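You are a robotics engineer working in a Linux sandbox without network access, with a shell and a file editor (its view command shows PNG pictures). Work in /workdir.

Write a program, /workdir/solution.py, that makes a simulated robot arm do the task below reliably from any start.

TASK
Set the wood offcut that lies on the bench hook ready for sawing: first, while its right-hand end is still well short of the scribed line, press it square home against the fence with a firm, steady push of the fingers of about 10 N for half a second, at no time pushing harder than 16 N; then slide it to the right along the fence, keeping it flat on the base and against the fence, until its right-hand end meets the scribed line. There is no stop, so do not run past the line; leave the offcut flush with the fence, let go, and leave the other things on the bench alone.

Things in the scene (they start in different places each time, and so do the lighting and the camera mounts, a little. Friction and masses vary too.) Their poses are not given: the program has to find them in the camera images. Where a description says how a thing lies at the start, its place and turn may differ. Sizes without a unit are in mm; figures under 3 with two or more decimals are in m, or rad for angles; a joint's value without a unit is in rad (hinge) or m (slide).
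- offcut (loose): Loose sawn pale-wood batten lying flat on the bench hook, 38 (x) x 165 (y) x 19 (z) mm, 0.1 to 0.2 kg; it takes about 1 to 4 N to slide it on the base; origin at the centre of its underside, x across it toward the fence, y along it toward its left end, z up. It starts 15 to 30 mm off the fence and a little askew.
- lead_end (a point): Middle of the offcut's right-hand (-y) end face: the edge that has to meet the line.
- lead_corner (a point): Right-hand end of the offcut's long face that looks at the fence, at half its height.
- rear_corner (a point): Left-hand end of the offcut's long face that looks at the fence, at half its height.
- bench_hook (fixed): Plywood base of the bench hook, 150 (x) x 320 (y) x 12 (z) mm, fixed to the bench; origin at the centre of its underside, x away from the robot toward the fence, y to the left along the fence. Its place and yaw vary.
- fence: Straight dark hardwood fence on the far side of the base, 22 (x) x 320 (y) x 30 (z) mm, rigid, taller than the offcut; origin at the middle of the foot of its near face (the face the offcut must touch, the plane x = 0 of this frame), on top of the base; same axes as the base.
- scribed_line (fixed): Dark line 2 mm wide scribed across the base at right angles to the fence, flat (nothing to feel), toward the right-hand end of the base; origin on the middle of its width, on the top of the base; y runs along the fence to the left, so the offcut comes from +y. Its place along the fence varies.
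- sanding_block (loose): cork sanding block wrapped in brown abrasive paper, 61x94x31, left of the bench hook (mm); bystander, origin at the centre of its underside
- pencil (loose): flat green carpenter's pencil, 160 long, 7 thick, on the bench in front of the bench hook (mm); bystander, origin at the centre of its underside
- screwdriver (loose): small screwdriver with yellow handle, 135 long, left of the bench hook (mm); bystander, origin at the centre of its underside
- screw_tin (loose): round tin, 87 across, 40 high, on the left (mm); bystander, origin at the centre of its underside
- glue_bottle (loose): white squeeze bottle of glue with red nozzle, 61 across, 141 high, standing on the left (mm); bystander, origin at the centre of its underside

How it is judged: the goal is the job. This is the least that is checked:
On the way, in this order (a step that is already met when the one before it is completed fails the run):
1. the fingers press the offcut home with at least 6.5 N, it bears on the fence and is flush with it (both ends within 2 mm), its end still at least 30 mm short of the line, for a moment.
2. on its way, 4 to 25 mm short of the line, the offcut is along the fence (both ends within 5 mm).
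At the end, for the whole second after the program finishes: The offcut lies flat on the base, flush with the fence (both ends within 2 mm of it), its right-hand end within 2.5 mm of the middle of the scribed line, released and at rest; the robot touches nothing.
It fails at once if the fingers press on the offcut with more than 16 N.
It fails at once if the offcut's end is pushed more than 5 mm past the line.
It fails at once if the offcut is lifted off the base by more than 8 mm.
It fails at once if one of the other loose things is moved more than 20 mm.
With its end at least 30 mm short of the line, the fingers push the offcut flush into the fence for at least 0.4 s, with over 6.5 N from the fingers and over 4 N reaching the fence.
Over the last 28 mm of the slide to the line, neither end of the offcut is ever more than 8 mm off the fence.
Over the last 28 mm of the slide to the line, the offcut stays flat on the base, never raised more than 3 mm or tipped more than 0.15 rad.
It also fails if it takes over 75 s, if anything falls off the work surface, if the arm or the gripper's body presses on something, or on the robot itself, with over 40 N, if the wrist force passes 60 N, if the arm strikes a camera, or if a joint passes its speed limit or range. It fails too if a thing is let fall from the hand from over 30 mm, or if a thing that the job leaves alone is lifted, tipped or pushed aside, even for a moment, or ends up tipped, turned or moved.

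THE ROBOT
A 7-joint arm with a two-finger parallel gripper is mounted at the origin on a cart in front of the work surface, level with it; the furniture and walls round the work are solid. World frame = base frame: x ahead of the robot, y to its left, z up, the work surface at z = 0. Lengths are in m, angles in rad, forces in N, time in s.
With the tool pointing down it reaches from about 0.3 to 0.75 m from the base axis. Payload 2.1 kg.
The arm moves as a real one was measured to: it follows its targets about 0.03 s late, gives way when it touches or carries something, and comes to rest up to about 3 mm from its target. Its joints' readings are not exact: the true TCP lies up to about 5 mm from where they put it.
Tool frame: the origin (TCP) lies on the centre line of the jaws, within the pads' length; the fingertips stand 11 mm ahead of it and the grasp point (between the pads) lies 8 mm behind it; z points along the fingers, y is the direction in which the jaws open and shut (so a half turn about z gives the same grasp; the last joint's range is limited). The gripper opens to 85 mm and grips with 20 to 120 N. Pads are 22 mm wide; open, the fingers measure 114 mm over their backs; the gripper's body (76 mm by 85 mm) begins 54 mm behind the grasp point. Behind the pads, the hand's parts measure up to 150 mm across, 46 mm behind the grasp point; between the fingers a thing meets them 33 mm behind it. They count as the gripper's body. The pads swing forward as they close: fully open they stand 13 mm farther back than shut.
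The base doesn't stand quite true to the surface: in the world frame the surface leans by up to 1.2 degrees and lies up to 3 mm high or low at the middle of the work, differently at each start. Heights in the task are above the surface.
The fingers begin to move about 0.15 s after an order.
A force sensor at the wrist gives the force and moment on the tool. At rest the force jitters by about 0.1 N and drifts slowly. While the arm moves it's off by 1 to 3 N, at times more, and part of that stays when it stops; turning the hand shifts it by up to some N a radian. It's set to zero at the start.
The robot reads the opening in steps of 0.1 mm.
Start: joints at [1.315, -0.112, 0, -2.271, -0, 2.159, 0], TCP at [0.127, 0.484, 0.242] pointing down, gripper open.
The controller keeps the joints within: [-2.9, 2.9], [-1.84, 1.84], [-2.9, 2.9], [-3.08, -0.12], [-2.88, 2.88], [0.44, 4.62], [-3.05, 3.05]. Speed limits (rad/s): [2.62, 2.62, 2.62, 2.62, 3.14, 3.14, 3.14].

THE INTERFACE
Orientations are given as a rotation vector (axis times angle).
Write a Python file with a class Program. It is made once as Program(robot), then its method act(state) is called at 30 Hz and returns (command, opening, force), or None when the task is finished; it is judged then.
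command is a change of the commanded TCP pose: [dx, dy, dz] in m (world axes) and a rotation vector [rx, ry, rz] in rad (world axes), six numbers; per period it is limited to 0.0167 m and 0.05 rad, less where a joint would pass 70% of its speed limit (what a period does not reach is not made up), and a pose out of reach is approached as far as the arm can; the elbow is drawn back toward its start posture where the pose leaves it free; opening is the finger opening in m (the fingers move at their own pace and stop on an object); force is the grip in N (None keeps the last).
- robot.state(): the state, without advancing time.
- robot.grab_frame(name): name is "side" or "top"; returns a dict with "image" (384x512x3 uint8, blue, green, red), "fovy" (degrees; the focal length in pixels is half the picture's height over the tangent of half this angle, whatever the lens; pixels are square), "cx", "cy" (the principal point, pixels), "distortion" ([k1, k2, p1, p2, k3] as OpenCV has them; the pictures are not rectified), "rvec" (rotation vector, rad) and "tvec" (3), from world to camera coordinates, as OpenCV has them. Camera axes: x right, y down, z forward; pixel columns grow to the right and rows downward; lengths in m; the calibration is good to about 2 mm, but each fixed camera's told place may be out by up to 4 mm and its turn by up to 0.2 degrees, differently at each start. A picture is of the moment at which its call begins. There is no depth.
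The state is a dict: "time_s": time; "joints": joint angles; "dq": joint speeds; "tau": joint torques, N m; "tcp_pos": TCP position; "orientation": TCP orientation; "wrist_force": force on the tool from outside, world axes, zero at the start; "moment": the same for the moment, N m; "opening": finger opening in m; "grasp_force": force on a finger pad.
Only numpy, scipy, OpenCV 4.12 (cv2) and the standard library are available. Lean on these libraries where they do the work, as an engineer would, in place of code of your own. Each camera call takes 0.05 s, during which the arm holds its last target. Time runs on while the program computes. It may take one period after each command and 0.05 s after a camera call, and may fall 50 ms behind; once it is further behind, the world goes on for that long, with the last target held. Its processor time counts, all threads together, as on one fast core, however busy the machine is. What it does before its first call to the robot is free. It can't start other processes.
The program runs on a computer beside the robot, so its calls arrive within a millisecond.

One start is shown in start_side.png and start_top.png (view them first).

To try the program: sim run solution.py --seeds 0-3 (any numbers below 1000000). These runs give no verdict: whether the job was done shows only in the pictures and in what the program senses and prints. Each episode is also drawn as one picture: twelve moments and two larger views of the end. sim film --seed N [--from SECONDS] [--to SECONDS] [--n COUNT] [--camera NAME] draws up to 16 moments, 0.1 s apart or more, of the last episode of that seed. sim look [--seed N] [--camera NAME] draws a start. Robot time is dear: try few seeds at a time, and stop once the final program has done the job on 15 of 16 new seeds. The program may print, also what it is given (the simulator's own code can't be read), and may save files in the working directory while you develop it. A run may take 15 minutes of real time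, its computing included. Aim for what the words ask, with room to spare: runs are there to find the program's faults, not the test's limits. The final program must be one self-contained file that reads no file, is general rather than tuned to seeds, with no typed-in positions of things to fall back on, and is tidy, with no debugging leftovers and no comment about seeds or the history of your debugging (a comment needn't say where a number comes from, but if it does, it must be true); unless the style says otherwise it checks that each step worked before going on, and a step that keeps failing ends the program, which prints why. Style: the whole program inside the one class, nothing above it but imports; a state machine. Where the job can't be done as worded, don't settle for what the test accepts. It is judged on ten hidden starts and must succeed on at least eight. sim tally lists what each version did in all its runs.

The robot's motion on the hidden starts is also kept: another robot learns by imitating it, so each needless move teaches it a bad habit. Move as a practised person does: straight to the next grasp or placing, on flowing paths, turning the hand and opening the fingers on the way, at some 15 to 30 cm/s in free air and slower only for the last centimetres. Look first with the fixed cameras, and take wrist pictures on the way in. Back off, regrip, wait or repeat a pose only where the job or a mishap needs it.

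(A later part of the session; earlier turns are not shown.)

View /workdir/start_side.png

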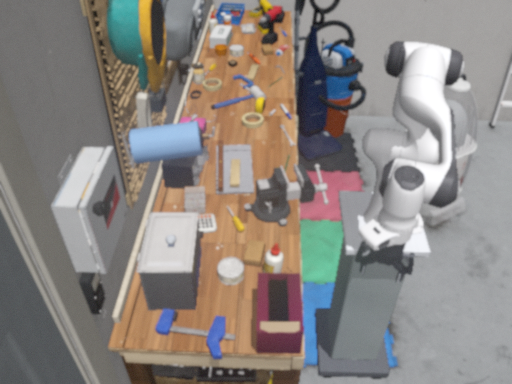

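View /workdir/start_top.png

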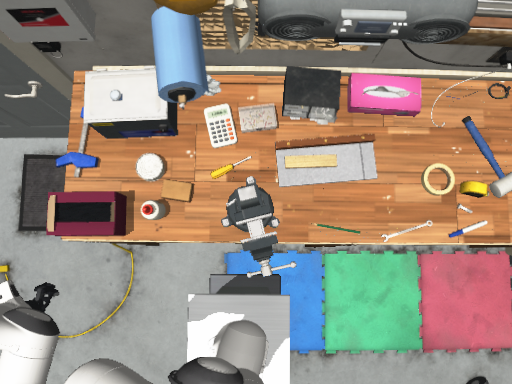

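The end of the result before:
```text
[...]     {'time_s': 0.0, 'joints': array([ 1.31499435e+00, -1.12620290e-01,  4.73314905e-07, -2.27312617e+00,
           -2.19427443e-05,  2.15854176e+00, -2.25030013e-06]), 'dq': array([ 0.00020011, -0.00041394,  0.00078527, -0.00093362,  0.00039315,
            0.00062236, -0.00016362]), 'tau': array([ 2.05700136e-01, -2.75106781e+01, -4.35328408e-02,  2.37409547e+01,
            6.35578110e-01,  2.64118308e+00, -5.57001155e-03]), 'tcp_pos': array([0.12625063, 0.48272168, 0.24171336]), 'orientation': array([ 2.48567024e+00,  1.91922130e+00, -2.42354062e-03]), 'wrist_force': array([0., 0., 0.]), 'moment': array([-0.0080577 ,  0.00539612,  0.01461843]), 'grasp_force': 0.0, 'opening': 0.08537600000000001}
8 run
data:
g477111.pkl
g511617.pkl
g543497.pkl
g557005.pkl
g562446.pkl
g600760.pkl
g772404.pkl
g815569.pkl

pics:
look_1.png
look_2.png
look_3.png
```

```bash
cd /workdir; cat > common.py <<'E'
import pickle, numpy as np, cv2
keys=[511617,600760,477111,543497,562446,557005,815569,772404]
D=[pickle.load(open(f'data/g{k}.pkl','rb')) for k in keys]
def K(f):
    fl=192/np.tan(np.radians(f['fovy'])/2); return np.array([[fl,0,f['cx']],[0,fl,f['cy']],[0,0,1]])
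def proj(f,P):
    return cv2.projectPoints(np.asarray(P,float).reshape(-1,3),f['rvec'],f['tvec'],K(f),f['distortion'])[0].reshape(-1,2)
def cen(f):
    R=cv2.Rodrigues(f['rvec'])[0]; return -R.T@f['tvec']
def ray(f,uv):
    n=cv2.undistortPoints(np.array(uv,float).reshape(-1,1,2),K(f),f['distortion']).reshape(-1,2)
    return np.c_[n,np.ones(len(n))]@cv2.Rodrigues(f['rvec'])[0]
def tri(f,uv,g,uw):
    a,b=ray(f,uv)[0],ray(g,uw)[0]; t=np.linalg.lstsq(np.c_[a,-b],cen(g)-cen(f),rcond=None)[0]
    return cen(f)+t[0]*a,cen(g)+t[1]*b
def ortho(f,z,x0=.3,x1=.75,y0=-.5,y1=.15,r=.001):
    X,Y=np.meshgrid(np.arange(x1,x0,-r),np.arange(y1,y0,-r),indexing='ij')
    uv=proj(f,np.stack([X,Y,0*X+z],-1)).reshape(*X.shape,2).astype('f4')
    return cv2.remap(f['image'],uv[...,0],uv[...,1],cv2.INTER_CUBIC)
E
python3 -c "
from common import *
print(cen(D[0]['top'][0]),cen(D[0]['side'][0]))
o=[ortho(d['top'][0],.012) for d in D]
cv2.imwrite('z.png',np.vstack([np.hstack(o[i:i+2]) for i in (0,2,4,6)]))
t,s=D[0]['top'][0],D[0]['side'][0]
cv2.imwrite('z2.png',np.hstack([cv2.resize(t['image'][160:290,190:320],None,fx=6,fy=6,interpolation=cv2.INTER_CUBIC),cv2.resize(s['image'][140:270,220:350],None,fx=6,fy=6,interpolation=cv2.INTER_CUBIC)]))
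print(np.std(t['image'].astype(float)-D[0]['top'][1]['image'])/1.41,np.std(s['image'].astype(float)-D[0]['side'][1]['image'])/1.41)
"
```

View /workdir/z.png

View /workdir/z2.png

```text
[ 0.30210679 -0.06184989  1.34987409] [0.39557884 1.30047717 1.22931633]
0.4397014046805868 1.5288244592940112
```

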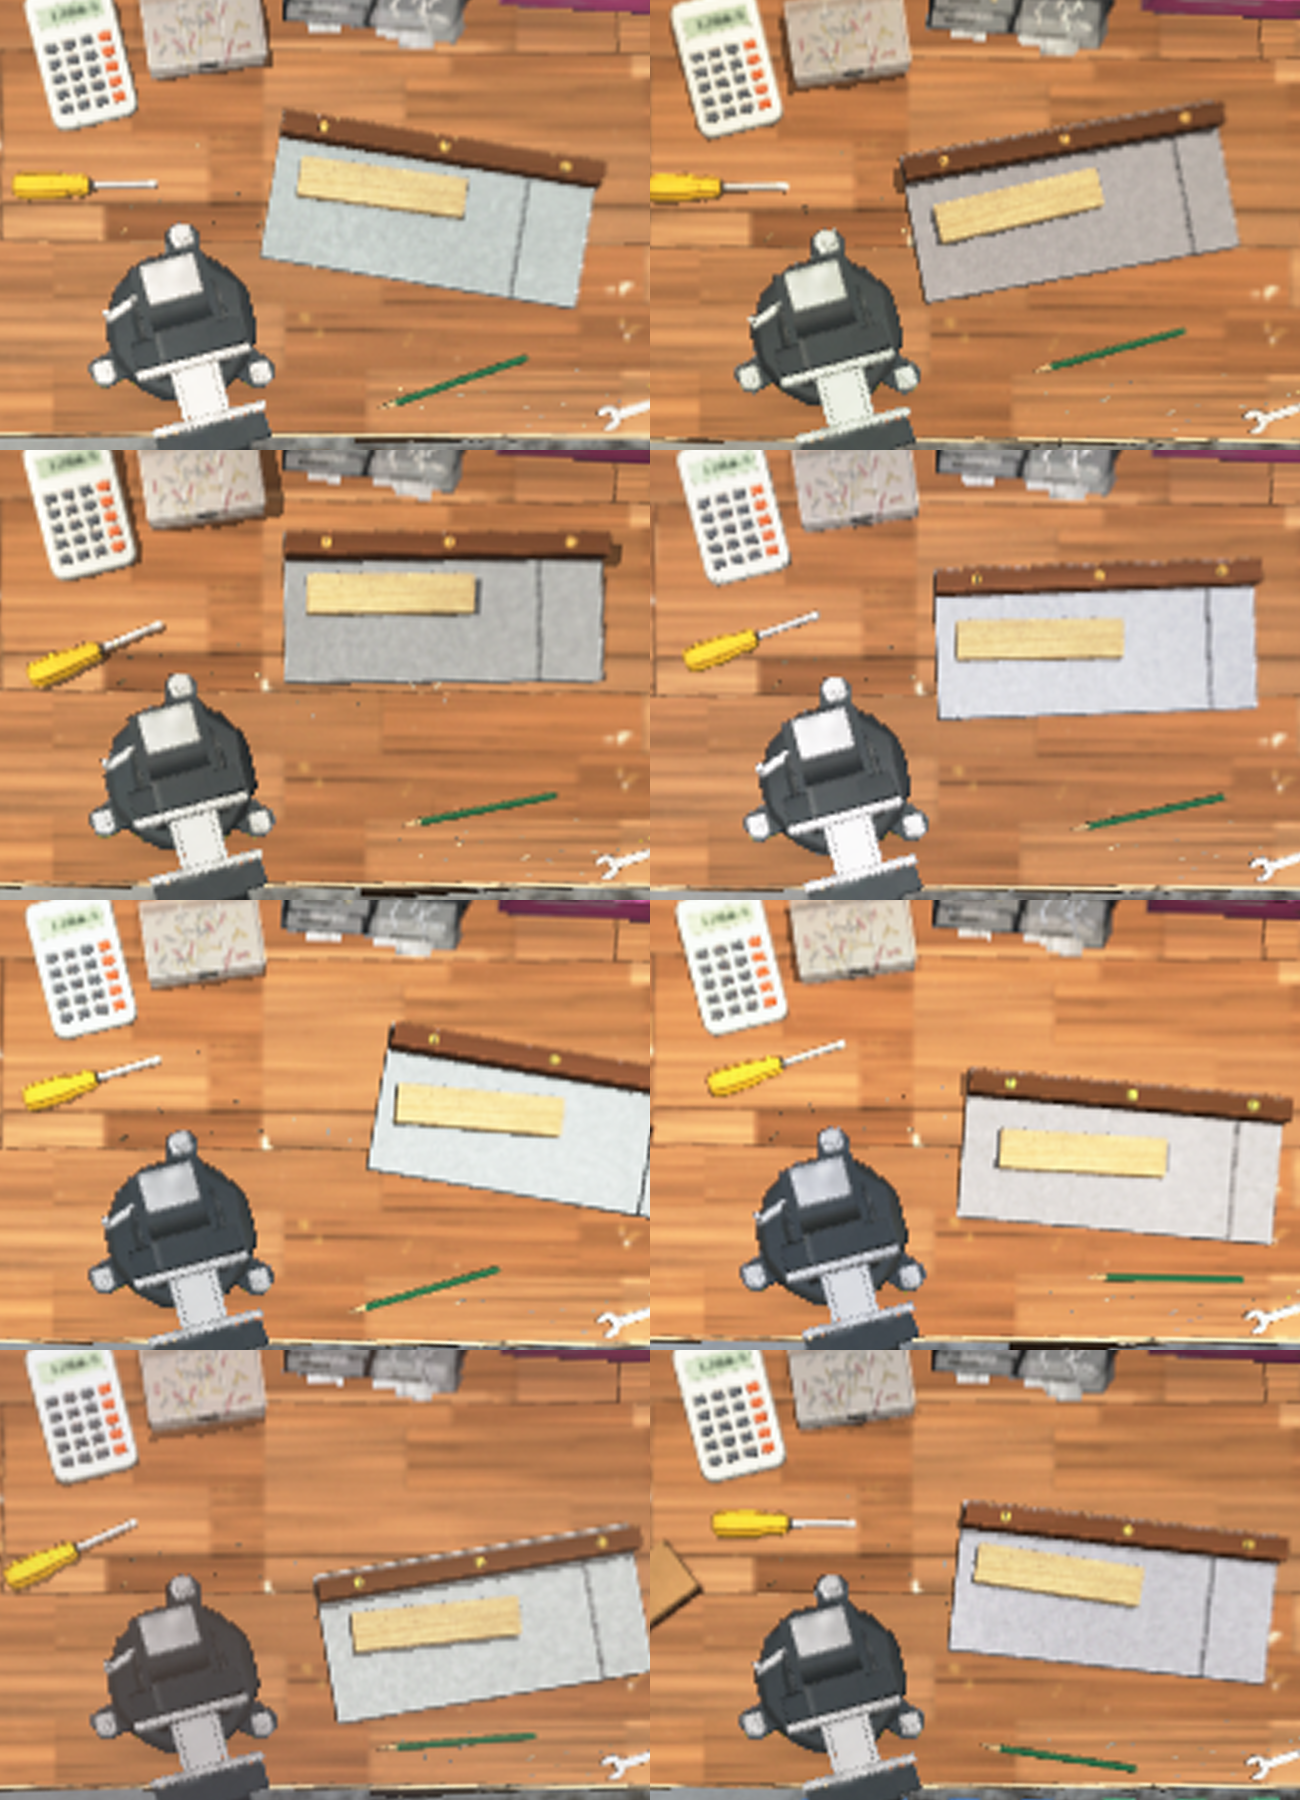

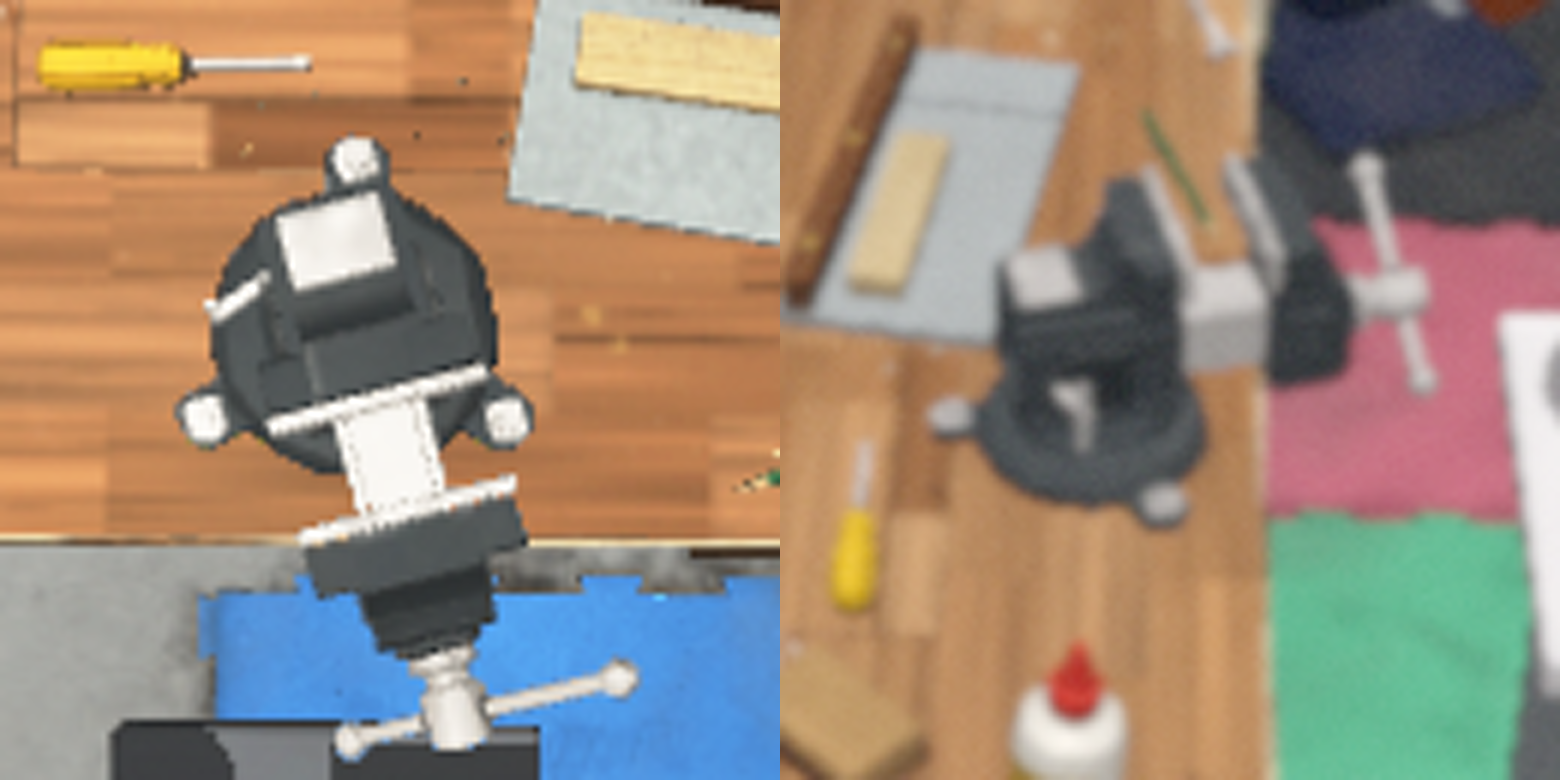

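```bash
cd /workdir; python3 -c "
from common import *
np.set_printoptions(precision=3,suppress=True,linewidth=200)
t,s=D[0]['top'][0],D[0]['side'][0]
T=lambda u,v:(190+u/6-.5,160+v/6-.5); S=lambda u,v:(220+(u-780)/6-.5,140+v/6-.5)
for n,a,b in [('jawR',T(485,372),S(1148,172)),('jaw2R',T(515,482),S(1232,160)),('anvilR',T(378,195),S(1008,255)),('handle',T(620,678),S(1366,168))]: print(n,tri(t,a,s,b))
o=[]
for d in D:
    f=d['top'][0]; u,v=proj(f,[.56,-.35,.02])[0].astype(int); o.append(cv2.resize(f['image'][v-25:v+25,u-30:u+30],None,fx=8,fy=8,interpolation=cv2.INTER_NEAREST))
cv2.imwrite('z.png',np.vstack([np.hstack(o[:4]),np.hstack(o[4:])]))
for i in (2,3):
  f=D[i]['top'][0]; u,v=proj(f,[(.605,-.325,.012),(.56,-.322,.012)][i-2])[0].astype(int)
  for r in (-3,0,3): print(f['image'][v+r,u-6:u+32].T)
"
```

View /workdir/z.png

```text
jawR (array([ 0.392, -0.095,  0.158]), array([ 0.386, -0.094,  0.157]))
jaw2R (array([ 0.341, -0.109,  0.158]), array([ 0.334, -0.108,  0.158]))
anvilR (array([ 0.479, -0.044,  0.131]), array([ 0.471, -0.044,  0.13 ]))
handle (array([ 0.251, -0.16 ,  0.114]), array([ 0.246, -0.159,  0.114]))
[[144 145 146 145 143 136 121  96 119 177 180 181 179 178 182 182 182 183 184 183 180 177 177 180 181 156 126 160 179 179 177 177 178 181 184 184 184 184]
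 [207 208 208 206 204 194 161  98 123 182 185 186 184 183 187 188 187 189 190 188 184 181 182 185 188 162 128 164 184 186 183 182 182 186 189 189 189 189]
 [234 234 235 234 232 226 185  99 123 184 187 188 185 184 188 188 188 190 190 189 186 182 183 187 188 162 129 164 185 186 185 183 184 188 190 190 189 190]]
[[134 136 135 134 135 131 122  96 122 183 183 179 175 174 174 175 178 177 178 179 177 178 180 180 177 163 132 148 182 181 181 182 182 180 179 179 180 180]
 [194 197 198 197 196 193 174  98 125 188 187 184 180 179 178 180 183 182 183 183 181 182 185 185 183 167 135 151 188 186 186 187 187 185 184 184 184 185]
 [226 229 229 228 228 225 208  99 126 189 190 186 182 181 180 182 185 184 185 185 183 183 186 186 184 169 136 152 189 187 187 190 189 187 187 186 186 188]]
[[139 141 138 134 135 132 126  89 117 177 178 176 175 174 173 175 178 179 182 182 176 175 176 178 181 181 153 135 176 178 179 181 181 179 176 177 178 180]
 [202 205 201 196 196 192 181  98 119 180 183 181 181 178 178 180 183 184 187 187 181 180 180 182 186 187 157 138 180 183 184 186 186 184 181 181 183 185]
 [231 232 231 228 227 225 215 104 120 182 185 182 182 180 180 182 186 185 189 189 184 181 181 183 187 188 158 139 181 184 185 187 187 185 183 183 184 186]]
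[[154 154 157 158 155 153 153 181 228 224 223 226 226 227 224 223 223 222 222 221 221 220 219 220 222 221 221 221 221 221 220 219 217 168 177 222 222 222]
 [215 214 217 216 215 212 209 209 223 219 217 221 222 222 220 217 218 217 216 216 216 214 212 214 216 215 215 216 215 215 215 214 210 161 171 218 218 217]
 [239 238 239 240 238 236 233 225 223 219 217 221 221 222 220 217 217 216 216 216 215 213 211 213 216 214 215 215 215 215 214 213 209 161 171 218 217 216]]
[[143 145 146 146 146 147 147 172 220 222 224 227 225 224 223 223 223 220 225 225 226 225 224 225 224 222 222 224 223 222 222 220 219 169 171 219 218 218]
 [200 203 204 206 204 205 201 201 215 217 219 222 220 219 218 219 218 214 221 221 221 221 219 220 219 217 218 220 219 217 217 214 213 163 166 213 210 210]
 [229 231 232 234 233 233 230 222 214 216 218 222 220 219 218 218 218 214 221 221 221 220 219 221 218 216 218 220 218 216 217 214 213 162 164 213 211 209]]
[[149 152 152 147 147 147 144 167 223 222 226 228 226 226 225 225 223 221 221 224 224 224 224 223 223 226 226 222 221 221 222 221 222 177 175 220 218 217]
 [208 212 213 208 207 206 202 214 218 219 221 223 222 221 220 221 217 215 216 220 220 219 219 218 218 220 221 218 215 215 216 216 216 171 170 214 210 209]
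 [235 237 237 234 233 234 232 235 217 216 220 222 221 221 220 220 217 214 215 219 219 218 219 217 218 220 220 216 215 214 215 216 216 170 169 214 210 209]]
```

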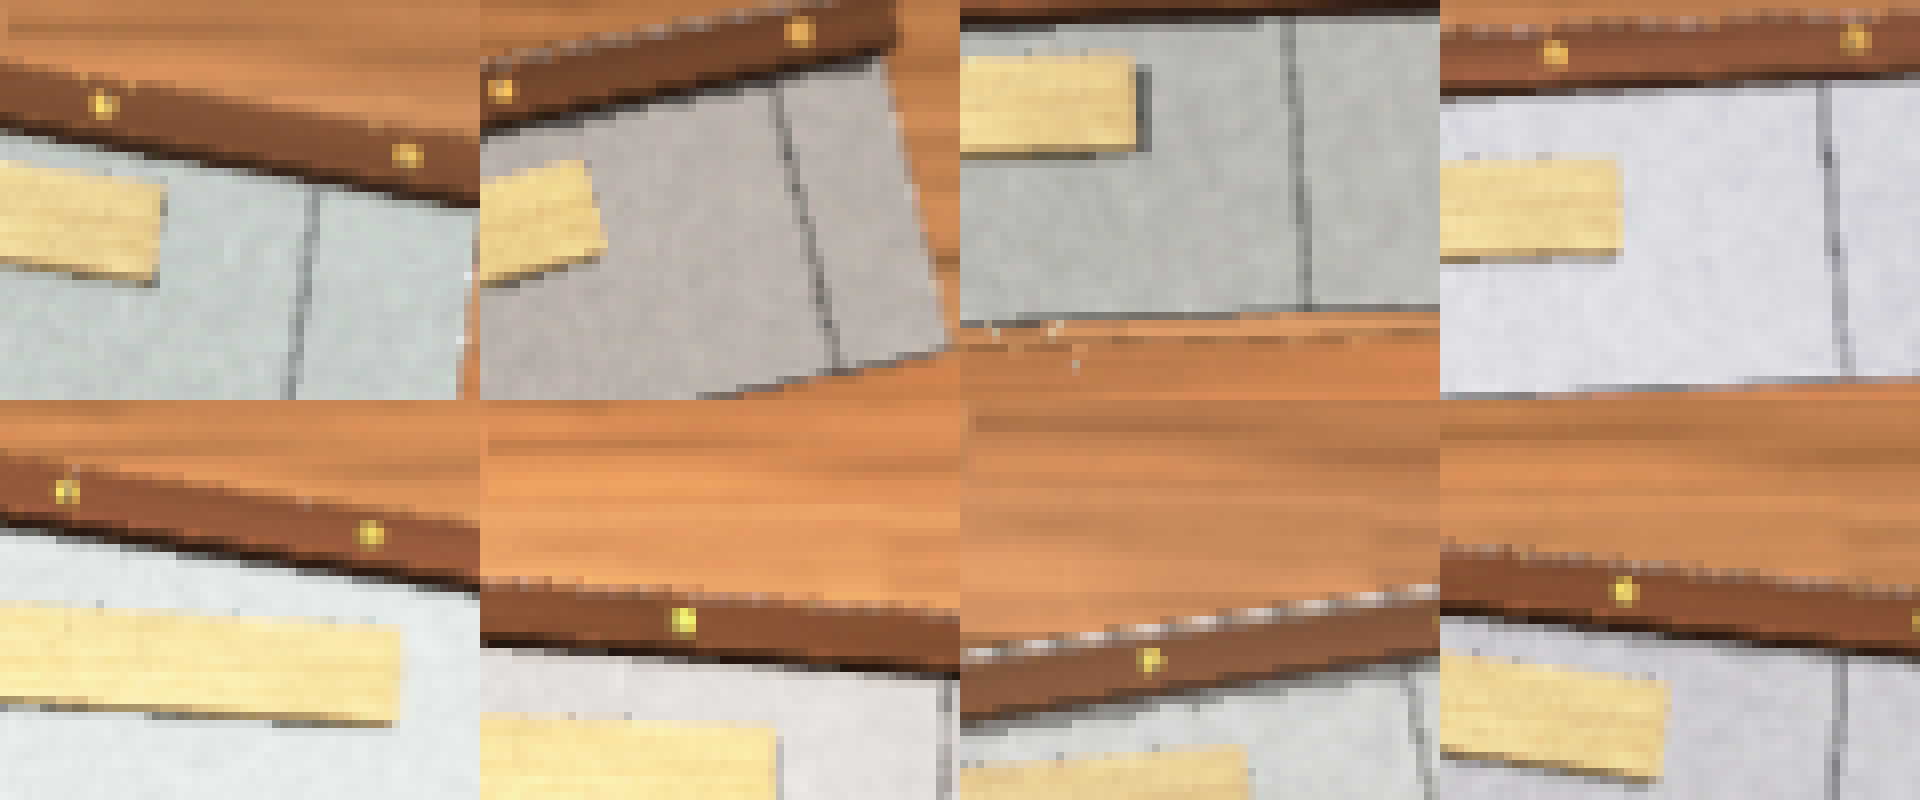

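```bash
cd /workdir; cat > solution.py <<'E'
import cv2
import numpy as np
from scipy.interpolate import make_interp_spline
from scipy.spatial.transform import Rotation
from scipy.stats import theilslopes


class Program:
    """Press an offcut against a bench hook's fence, then slide it to the scribed line.

    The open hand cradles the offcut's near left corner: the right finger bears on the
    long face and the left finger stands behind the left end, so pressing and sliding
    need no regrip. The hand leans back to leave the lead end in view of the top camera.

    States: look, approach, touch_down, rise, press, hold, slide, release, inspect.

    "Hook frame": x toward the fence (0 on its face), y to the left (0 on the line), z up.
    """

    # Things (m)
    BASE_TOP = 0.012
    BASE_LENGTH = 0.320
    BASE_IN_VIEW = 0.120            # depth of the base in front of the fence
    FENCE_TOP = BASE_TOP + 0.030
    WOOD_TOP = BASE_TOP + 0.019
    WOOD_WIDTH = 0.038
    WOOD_LENGTH = 0.165

    # Hand
    OPENING = 0.085
    PAD_WIDTH = 0.022
    TIP_AHEAD = -0.002              # open fingertips, ahead of the TCP
    SKEW = np.radians(12)           # of the jaw axis from the fence
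    LEAN = np.radians(22)           # of the hand toward the robot, about the jaw axis
    FACE_CLEARANCE = 0.014          # right finger to the long face, on the way down
    END_CLEARANCE = 0.013           # left finger to the left end, until the slide
    HOVER = 0.016                   # fingertips over the base, where feeling for it starts
    SKIM = 0.0045                   # fingertips over the base, while pushing

    # Forces (N) and speeds (m/s)
    TOUCH_FORCE = 3.0
    PRESS_FORCE = 10.0
    GUIDE_FORCE = 4.0
    FORCE_LIMIT = 14.0
    HOLD_TIME = 0.6
    ADMITTANCE = 0.002              # m/s per N of force error
    TRAVEL_SPEED = 0.28
    TOUCH_SPEED = 0.018
    PUSH_SPEED = 0.035
    SLIDE_SPEED = 0.05
    PERIOD = 1 / 30

    class Failure(Exception):
        """A step did not work; the message says why."""

    def __init__(self, robot):
        self.robot = robot
        self.command = None
        self.step = self.look
        self.ticks = 0

    # ------------------------------------------------------------------ state machine

    def act(self, state):
        self.now = state["time_s"]
        self.tcp = np.array(state["tcp_pos"])
        self.wrist = np.array(state["wrist_force"])
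        if self.command is None:
            self.command = self.tcp.copy()
            self.attitude = Rotation.from_rotvec(state["orientation"])
        position, attitude = self.command.copy(), self.attitude
        self.ticks += 1
        try:
            self.step()
        except self.Failure as failure:
            print(f"Stopped in {self.step.__name__}: {failure}")
            return None
        if self.step is None:
            return None
        turn = (self.attitude * attitude.inv()).as_rotvec()
        return np.r_[self.command - position, turn], self.OPENING, None

    def enter(self, step):
        self.step, self.ticks = step, 0

    @property
    def elapsed(self):
        return self.ticks * self.PERIOD

    def require(self, condition, why):
        if not condition:
            raise self.Failure(why)

    def look(self):
        """Find the hook and the offcut, and plan the way to them."""
        frame = self.robot.grab_frame("top")
        self.find_hook(frame)
        centre, skew = self.find_offcut(frame)

        self.grip = (Rotation.from_euler("z", self.yaw - self.SKEW)
                     * Rotation.from_euler("y", -self.LEAN)
                     * Rotation.from_euler("x", np.pi))
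        # The right pad's front inner corner does the pressing; the left pad's, the sliding.
        self.to_finger = self.grip.apply([self.PAD_WIDTH / 2, self.OPENING / 2, self.TIP_AHEAD])
        left_end = centre[1] + (self.WOOD_LENGTH + self.WOOD_WIDTH * abs(skew)) / 2
        y = left_end + self.END_CLEARANCE - self.OPENING * np.cos(self.SKEW)
        x = centre[0] - self.WOOD_WIDTH / 2 - skew * (y - centre[1]) - self.FACE_CLEARANCE
        z = self.BASE_TOP + self.HOVER + self.PAD_WIDTH * np.sin(self.LEAN)
        hover = self.origin + self.axes @ [x, y, z] - self.to_finger
        self.lead = centre[1] - self.WOOD_LENGTH / 2

        # Stay at the start height, over the clutter, and curve down only beside the offcut.
        start = self.command
        corner = np.r_[hover[:2], start[2] - 0.02]
        inward = (corner - start) / np.linalg.norm(corner - start)
        self.plan([start, corner - 0.10 * inward, corner, corner - [0, 0, 0.10], hover],
                  self.TRAVEL_SPEED, self.TOUCH_SPEED)
        self.turn_from = self.attitude
        self.enter(self.approach)

    def approach(self):
        done = self.follow()
        share = min(1.0, self.elapsed / (0.85 * self.times[-1]))
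        turn = (self.grip * self.turn_from.inv()).as_rotvec()
        self.attitude = Rotation.from_rotvec(turn * share**2 * (3 - 2 * share)) * self.turn_from
        self.require(np.linalg.norm(self.wrist) < 20, "the hand met something on the way")
        if done:
            self.recent = []
            self.enter(self.touch_down)

    def touch_down(self):
        """Feel for the base: the cameras don't give its height well enough."""
        self.recent.append(self.wrist)
        if self.ticks > 4 and self.wrist[2] - np.median(self.recent[-12:], axis=0)[2] > self.TOUCH_FORCE:
            self.skim_z = self.tcp[2] + self.SKIM
            self.enter(self.rise)
            return
        self.require(self.elapsed * self.TOUCH_SPEED < 2.5 * self.HOVER, "no base under the fingers")
        self.move([0, 0, -self.TOUCH_SPEED])

    def rise(self):
        """Lift the fingertips just clear of the base and zero the force."""
        self.recent.append(self.wrist)
        self.move([0, 0, self.keep_height()])
        self.require(self.elapsed < 2, "the fingers didn't clear the base")
        if self.ticks >= 8 and abs(self.skim_z - self.tcp[2]) < 0.0015:
            self.tare = np.mean(self.recent[-3:], axis=0)
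            self.enter(self.press)

    def press(self):
        """Push the offcut up to the fence and build up the force."""
        gap = -self.WOOD_WIDTH - self.finger[0]
        self.require(gap > -0.02 and self.elapsed < 8, "the offcut never bore on the fence")
        free = np.clip(2.0 * gap, 0.010, self.PUSH_SPEED)
        self.move([min(free, 0.2 * self.elapsed, self.bear(self.PRESS_FORCE, free)), 0, self.keep_height()])
        if self.push > self.PRESS_FORCE - 1:
            self.require(gap < 0.015, "the offcut stuck short of the fence")
            self.steady = []
            self.enter(self.hold)

    def hold(self):
        self.move([self.bear(self.PRESS_FORCE, 0.01), 0, 0])
        self.steady = self.steady + [self.push] if abs(self.push - self.PRESS_FORCE) < 1.5 else []
        self.require(self.elapsed < 4, "the push didn't become steady")
        if len(self.steady) * self.PERIOD >= self.HOLD_TIME:
            print(f"Pressed home with {np.mean(self.steady):.1f} N")
            self.offsets = [self.lead - self.finger[1]]
            self.slide_from = self.finger[1]
            self.enter(self.slide)

    def slide(self):
        """Slide along the fence under a light push, watching the lead end."""
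        if self.ticks % 5 == 1:
            lead = self.see_lead(self.robot.grab_frame("top"), self.finger[1] + self.offsets[-1])
            if lead is not None:
                self.offsets.append(lead - self.finger[1])
        left = self.finger[1] + max(self.offsets[-1], np.mean(self.offsets[-3:]))
        self.require(self.elapsed < 12, "the offcut didn't reach the line")
        if left < 0.0003:
            self.enter(self.release)
            return
        speed = min(self.SLIDE_SPEED, 0.003 + 2.0 * left, 0.1 * self.elapsed)
        self.move([self.bear(self.GUIDE_FORCE, 0.01), -speed, self.keep_height()])

    def release(self):
        if self.ticks == 1:
            away = self.command + self.axes @ [-0.012, 0.008, 0.002]
            self.plan([self.command, away, away + self.axes @ [-0.02, 0.02, 0.06]], 0.15, 0.0)
        if self.follow():
            self.enter(self.inspect)

    def inspect(self):
        frame = self.robot.grab_frame("top")
        lead = self.see_lead(frame, 0.0)
        print("lead", lead, self.see_gaps(frame, 0.0))
        self.step = None

    # ------------------------------------------------------------------ motion

    @property
    def finger(self):
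        """The right finger's pressing corner, in the hook frame."""
        return self.axes.T @ (self.tcp + self.to_finger - self.origin)

    @property
    def push(self):
        """Force of the fingers toward the fence."""
        return -self.axes[:, 0] @ (self.wrist - self.tare)

    def move(self, velocity):
        self.command = self.command + self.axes @ velocity * self.PERIOD

    def bear(self, force, top_speed):
        """Speed toward the fence that brings the push to the given force."""
        return np.clip(self.ADMITTANCE * (force - self.push), -0.02, top_speed)

    def keep_height(self):
        return np.clip(5.0 * (self.skim_z - self.tcp[2]), -0.03, 0.03)

    def plan(self, points, speed, end_speed, acceleration=0.6):
        """Time a quadratic B-spline with the given control points."""
        knots = np.r_[0, 0, np.linspace(0, 1, len(points) - 1), 1, 1]
        self.path = BSpline(knots, np.array(points), 2)(np.linspace(0, 1, 400))
        steps = np.linalg.norm(np.diff(self.path, axis=0), axis=1)
        along = np.cumsum(steps) - steps / 2
        speeds = np.sqrt(np.minimum(2 * acceleration * along,
                                    end_speed**2 + acceleration * (steps.sum() - along)))
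        self.times = np.r_[0, np.cumsum(steps / np.minimum(speeds, speed))]

    def follow(self):
        """Advance along the planned path; true at its end."""
        self.command = np.array([np.interp(self.elapsed, self.times, c) for c in self.path.T])
        return self.elapsed >= self.times[-1]

    # ------------------------------------------------------------------ vision

    def set_hook(self, origin, yaw):
        self.origin, self.yaw = np.array(origin, float), yaw
        self.axes = Rotation.from_euler("z", yaw).as_matrix()

    def sample(self, frame, xs, ys, z):
        """The picture resampled on a level grid of the hook frame: rows xs, columns ys."""
        grid = np.stack(np.broadcast_arrays(xs[:, None], ys[None, :], z), axis=-1)
        focal = frame["image"].shape[0] / 2 / np.tan(np.radians(frame["fovy"]) / 2)
        camera = np.array([[focal, 0, frame["cx"]], [0, focal, frame["cy"]], [0, 0, 1]])
        pixels, _ = cv2.projectPoints(grid.reshape(-1, 3) @ self.axes.T + self.origin,
                                      frame["rvec"], frame["tvec"], camera, frame["distortion"])
        pixels = pixels.reshape(len(xs), len(ys), 2).astype(np.float32)
        return cv2.remap(frame["image"].astype(np.float32), pixels, None, cv2.INTER_LINEAR)

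    @staticmethod
    def warmth(patch):
        """Red less blue: high on wood, near zero on the grey base, lit or in shadow."""
        return patch[..., 2] - patch[..., 0]

    @staticmethod
    def crossings(profiles, positions, contrast):
        """Where each row, going from high to low, first passes half way; NaN without such a step."""
        fifth = len(positions) // 5
        found = np.full(len(profiles), np.nan)
        for row, profile in enumerate(profiles):
            high, low = np.median(profile[:fifth]), np.median(profile[-fifth:])
            half = (high + low) / 2
            i = np.argmax(profile < half)
            if high - low > contrast and i > 0:
                found[row] = np.interp(half, profile[[i, i - 1]], positions[[i, i - 1]])
        return found

    def fit_edge(self, along, across, what):
        """Robust slope and intercept of an edge's points."""
        seen = np.isfinite(across)
        self.require(seen.mean() > 0.5, f"can't make out {what}")
        slope, intercept = theilslopes(across[seen], along[seen], method="joint")[:2]
        seen &= abs(across - slope * along - intercept) < 0.0015
        self.require(seen.mean() > 0.4, f"{what} doesn't look straight")
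        return np.polyfit(along[seen], across[seen], 1)

    @staticmethod
    def match_rectangle(mask, xs, ys, size, yaws):
        """Score, centre and yaw of the rectangle best filled by the mask and clear of it around."""
        cell, rim = xs[1] - xs[0], 0.012
        half = (np.array(size) / 2 + rim) @ [[1, 0.4], [0.4, 1]]
        x, y = np.meshgrid(*(np.arange(-n, n + 1) * cell for n in (half / cell).astype(int)), indexing="ij")
        best = (-1.0, None, None)
        for yaw in yaws:
            outside = np.maximum(abs(x * np.cos(yaw) + y * np.sin(yaw)) - size[0] / 2,
                                 abs(y * np.cos(yaw) - x * np.sin(yaw)) - size[1] / 2)
            inner, ring = outside <= 0, (outside > 0) & (outside < rim)
            score = cv2.filter2D(mask.astype(np.float32), -1, inner / inner.sum() - ring / ring.sum(),
                                 borderType=cv2.BORDER_CONSTANT)
            _, top, _, (column, row) = cv2.minMaxLoc(score)
            if top > best[0]:
                best = (top, np.array([xs[row], ys[column]]), yaw)
        return best

    def find_hook(self, frame):
        """Set the hook frame from the grey base, the fence and the line."""
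        self.set_hook([0, 0, 0], 0.0)
        xs, ys = np.arange(0.3, 0.8, 0.004), np.arange(-0.7, 0.7, 0.004)
        patch = self.sample(frame, xs, ys, self.BASE_TOP)
        bright = patch.max(axis=2)
        grey = (np.ptp(patch, axis=2) < 0.2 * bright) & (bright > 90)
        score, centre, yaw = self.match_rectangle(
            grey, xs, ys, (self.BASE_IN_VIEW, self.BASE_LENGTH), np.radians(np.arange(-20, 21, 2)))
        self.require(score > 0.55, "can't find the bench hook")
        self.set_hook(np.r_[centre + self.BASE_IN_VIEW / 2 * np.array([np.cos(yaw), np.sin(yaw)]), 0], yaw)

        xs, ys = np.arange(0.013, -0.011, -0.0005), np.arange(-0.14, 0.14, 0.003)
        for _ in range(2):
            patch = self.sample(frame, xs, ys, self.FENCE_TOP)
            slope, x = self.fit_edge(ys, self.crossings(self.warmth(patch).T, xs, 25), "the fence")
            self.set_hook(self.origin + x * self.axes[:, 0], self.yaw - np.arctan(slope))

        xs, ys = np.arange(-0.105, -0.015, 0.002), np.arange(-0.15, -0.04, 0.0005)
        profile = self.sample(frame, xs, ys, self.BASE_TOP)[..., 1].mean(axis=0, keepdims=True)
        dip = cv2.morphologyEx(profile, cv2.MORPH_BLACKHAT, np.ones((1, 25)))[0]
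        self.require(dip.max() > 0.07 * np.median(profile), "can't find the scribed line")
        weights = np.maximum(dip - 0.3 * dip.max(), 0) * (abs(ys - ys[dip.argmax()]) < 0.006)
        self.set_hook(self.origin + np.average(ys, weights=weights) * self.axes[:, 1], self.yaw)

    def find_offcut(self, frame):
        """Centre and yaw of the offcut in the hook frame."""
        xs, ys = np.arange(-0.11, -0.004, 0.002), np.arange(0.0, 0.32, 0.002)
        patch = self.sample(frame, xs, ys, self.WOOD_TOP)
        pale = (self.warmth(patch) > 0.2 * patch[..., 2]) & (patch[..., 1] > 0.77 * patch[..., 2])
        score, centre, skew = self.match_rectangle(
            pale, xs, ys, (self.WOOD_WIDTH, self.WOOD_LENGTH), np.radians(np.arange(-12, 12.1, 1)))
        self.require(score > 0.6, "can't find the offcut on the hook")
        return centre, skew

    def see_lead(self, frame, expected):
        """Distance of the lead end from the line, with the offcut at the fence; None if hidden."""
        xs = np.arange(-0.031, -0.006, 0.002)
        for reach in (0.018, 0.010):
            ys = expected + np.arange(reach, -reach, -0.0005)
            found = self.crossings(self.warmth(self.sample(frame, xs, ys, self.WOOD_TOP)), ys, 30)
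            found = found[np.isfinite(found)]
            if len(found) < 0.7 * len(xs) or found.std() > 0.0015:
                return None
            expected = found.mean()
        return expected

    def see_gaps(self, frame, lead):
        """Gaps between the fence and the offcut's lead and rear corners."""
        xs, ys = np.arange(-0.010, 0.008, 0.0005), lead + np.arange(0.008, self.WOOD_LENGTH - 0.008, 0.003)
        found = self.crossings(self.sample(frame, xs, ys, self.WOOD_TOP)[..., 1].T, xs, 40)
        edge = self.fit_edge(ys, found, "the offcut's edge at the fence")
        return -np.polyval(edge, [lead, lead + self.WOOD_LENGTH])
E
sed -i 's/import make_interp_spline/import BSpline/' solution.py
cat > tv.py <<'E'
from common import *
from solution import Program
import time
np.set_printoptions(precision=4,suppress=True)
o=[]
for d in D:
    p=Program(None); f=d['top'][0]; t=time.process_time(); p.find_hook(f); c,s=p.find_offcut(f); t=time.process_time()-t
    print(p.origin,round(np.degrees(p.yaw),2),c,round(np.degrees(s),1),round(t,3))
    xs,ys=np.arange(.04,-.14,-.0005),np.arange(.32,-.09,-.0005)
    im=p.sample(f,xs,ys,.031).astype('u1').copy()
    px=lambda x,y:(int(round((.32-y)/.0005)),int(round((.04-x)/.0005)))
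    R=np.array([[np.cos(s),-np.sin(s)],[np.sin(s),np.cos(s)]])
    cv2.polylines(im,[np.array([px(*(c+R@[a*.019,b*.0825])) for a,b in((1,1),(1,-1),(-1,-1),(-1,1))])],1,(255,0,0))
    cv2.line(im,px(0,.3),px(0,-.08),(0,255,0)); cv2.line(im,px(0,0),px(-.13,0),(0,0,255))
    o.append(im)
cv2.imwrite('z.png',np.vstack([np.hstack(o[i:i+2]) for i in (0,2,4,6)]))
E
python3 tv.py
```

View /workdir/z.png

```text
[ 0.5686 -0.3785  0.    ] -9.33 [-0.034  0.146] 1.0 0.115
[ 0.6134 -0.3726  0.    ] 10.24 [-0.044  0.168] 3.0 0.119
[ 0.6375 -0.3889  0.    ] 0.05 [-0.036  0.15 ] 0.0 0.153
[ 0.6082 -0.4064  0.    ] 2.02 [-0.046  0.172] -2.0 0.172
[ 0.5521 -0.508   0.    ] -9.74 [-0.046  0.178] 4.0 0.155
[ 0.5276 -0.438   0.    ] -5.34 [-0.048  0.154] 2.0 0.198
[ 0.5387 -0.4337  0.    ] 9.43 [-0.04  0.16] -3.0 0.161
[ 0.5404 -0.4133  0.    ] -6.41 [-0.036  0.154] -2.0 0.183
```

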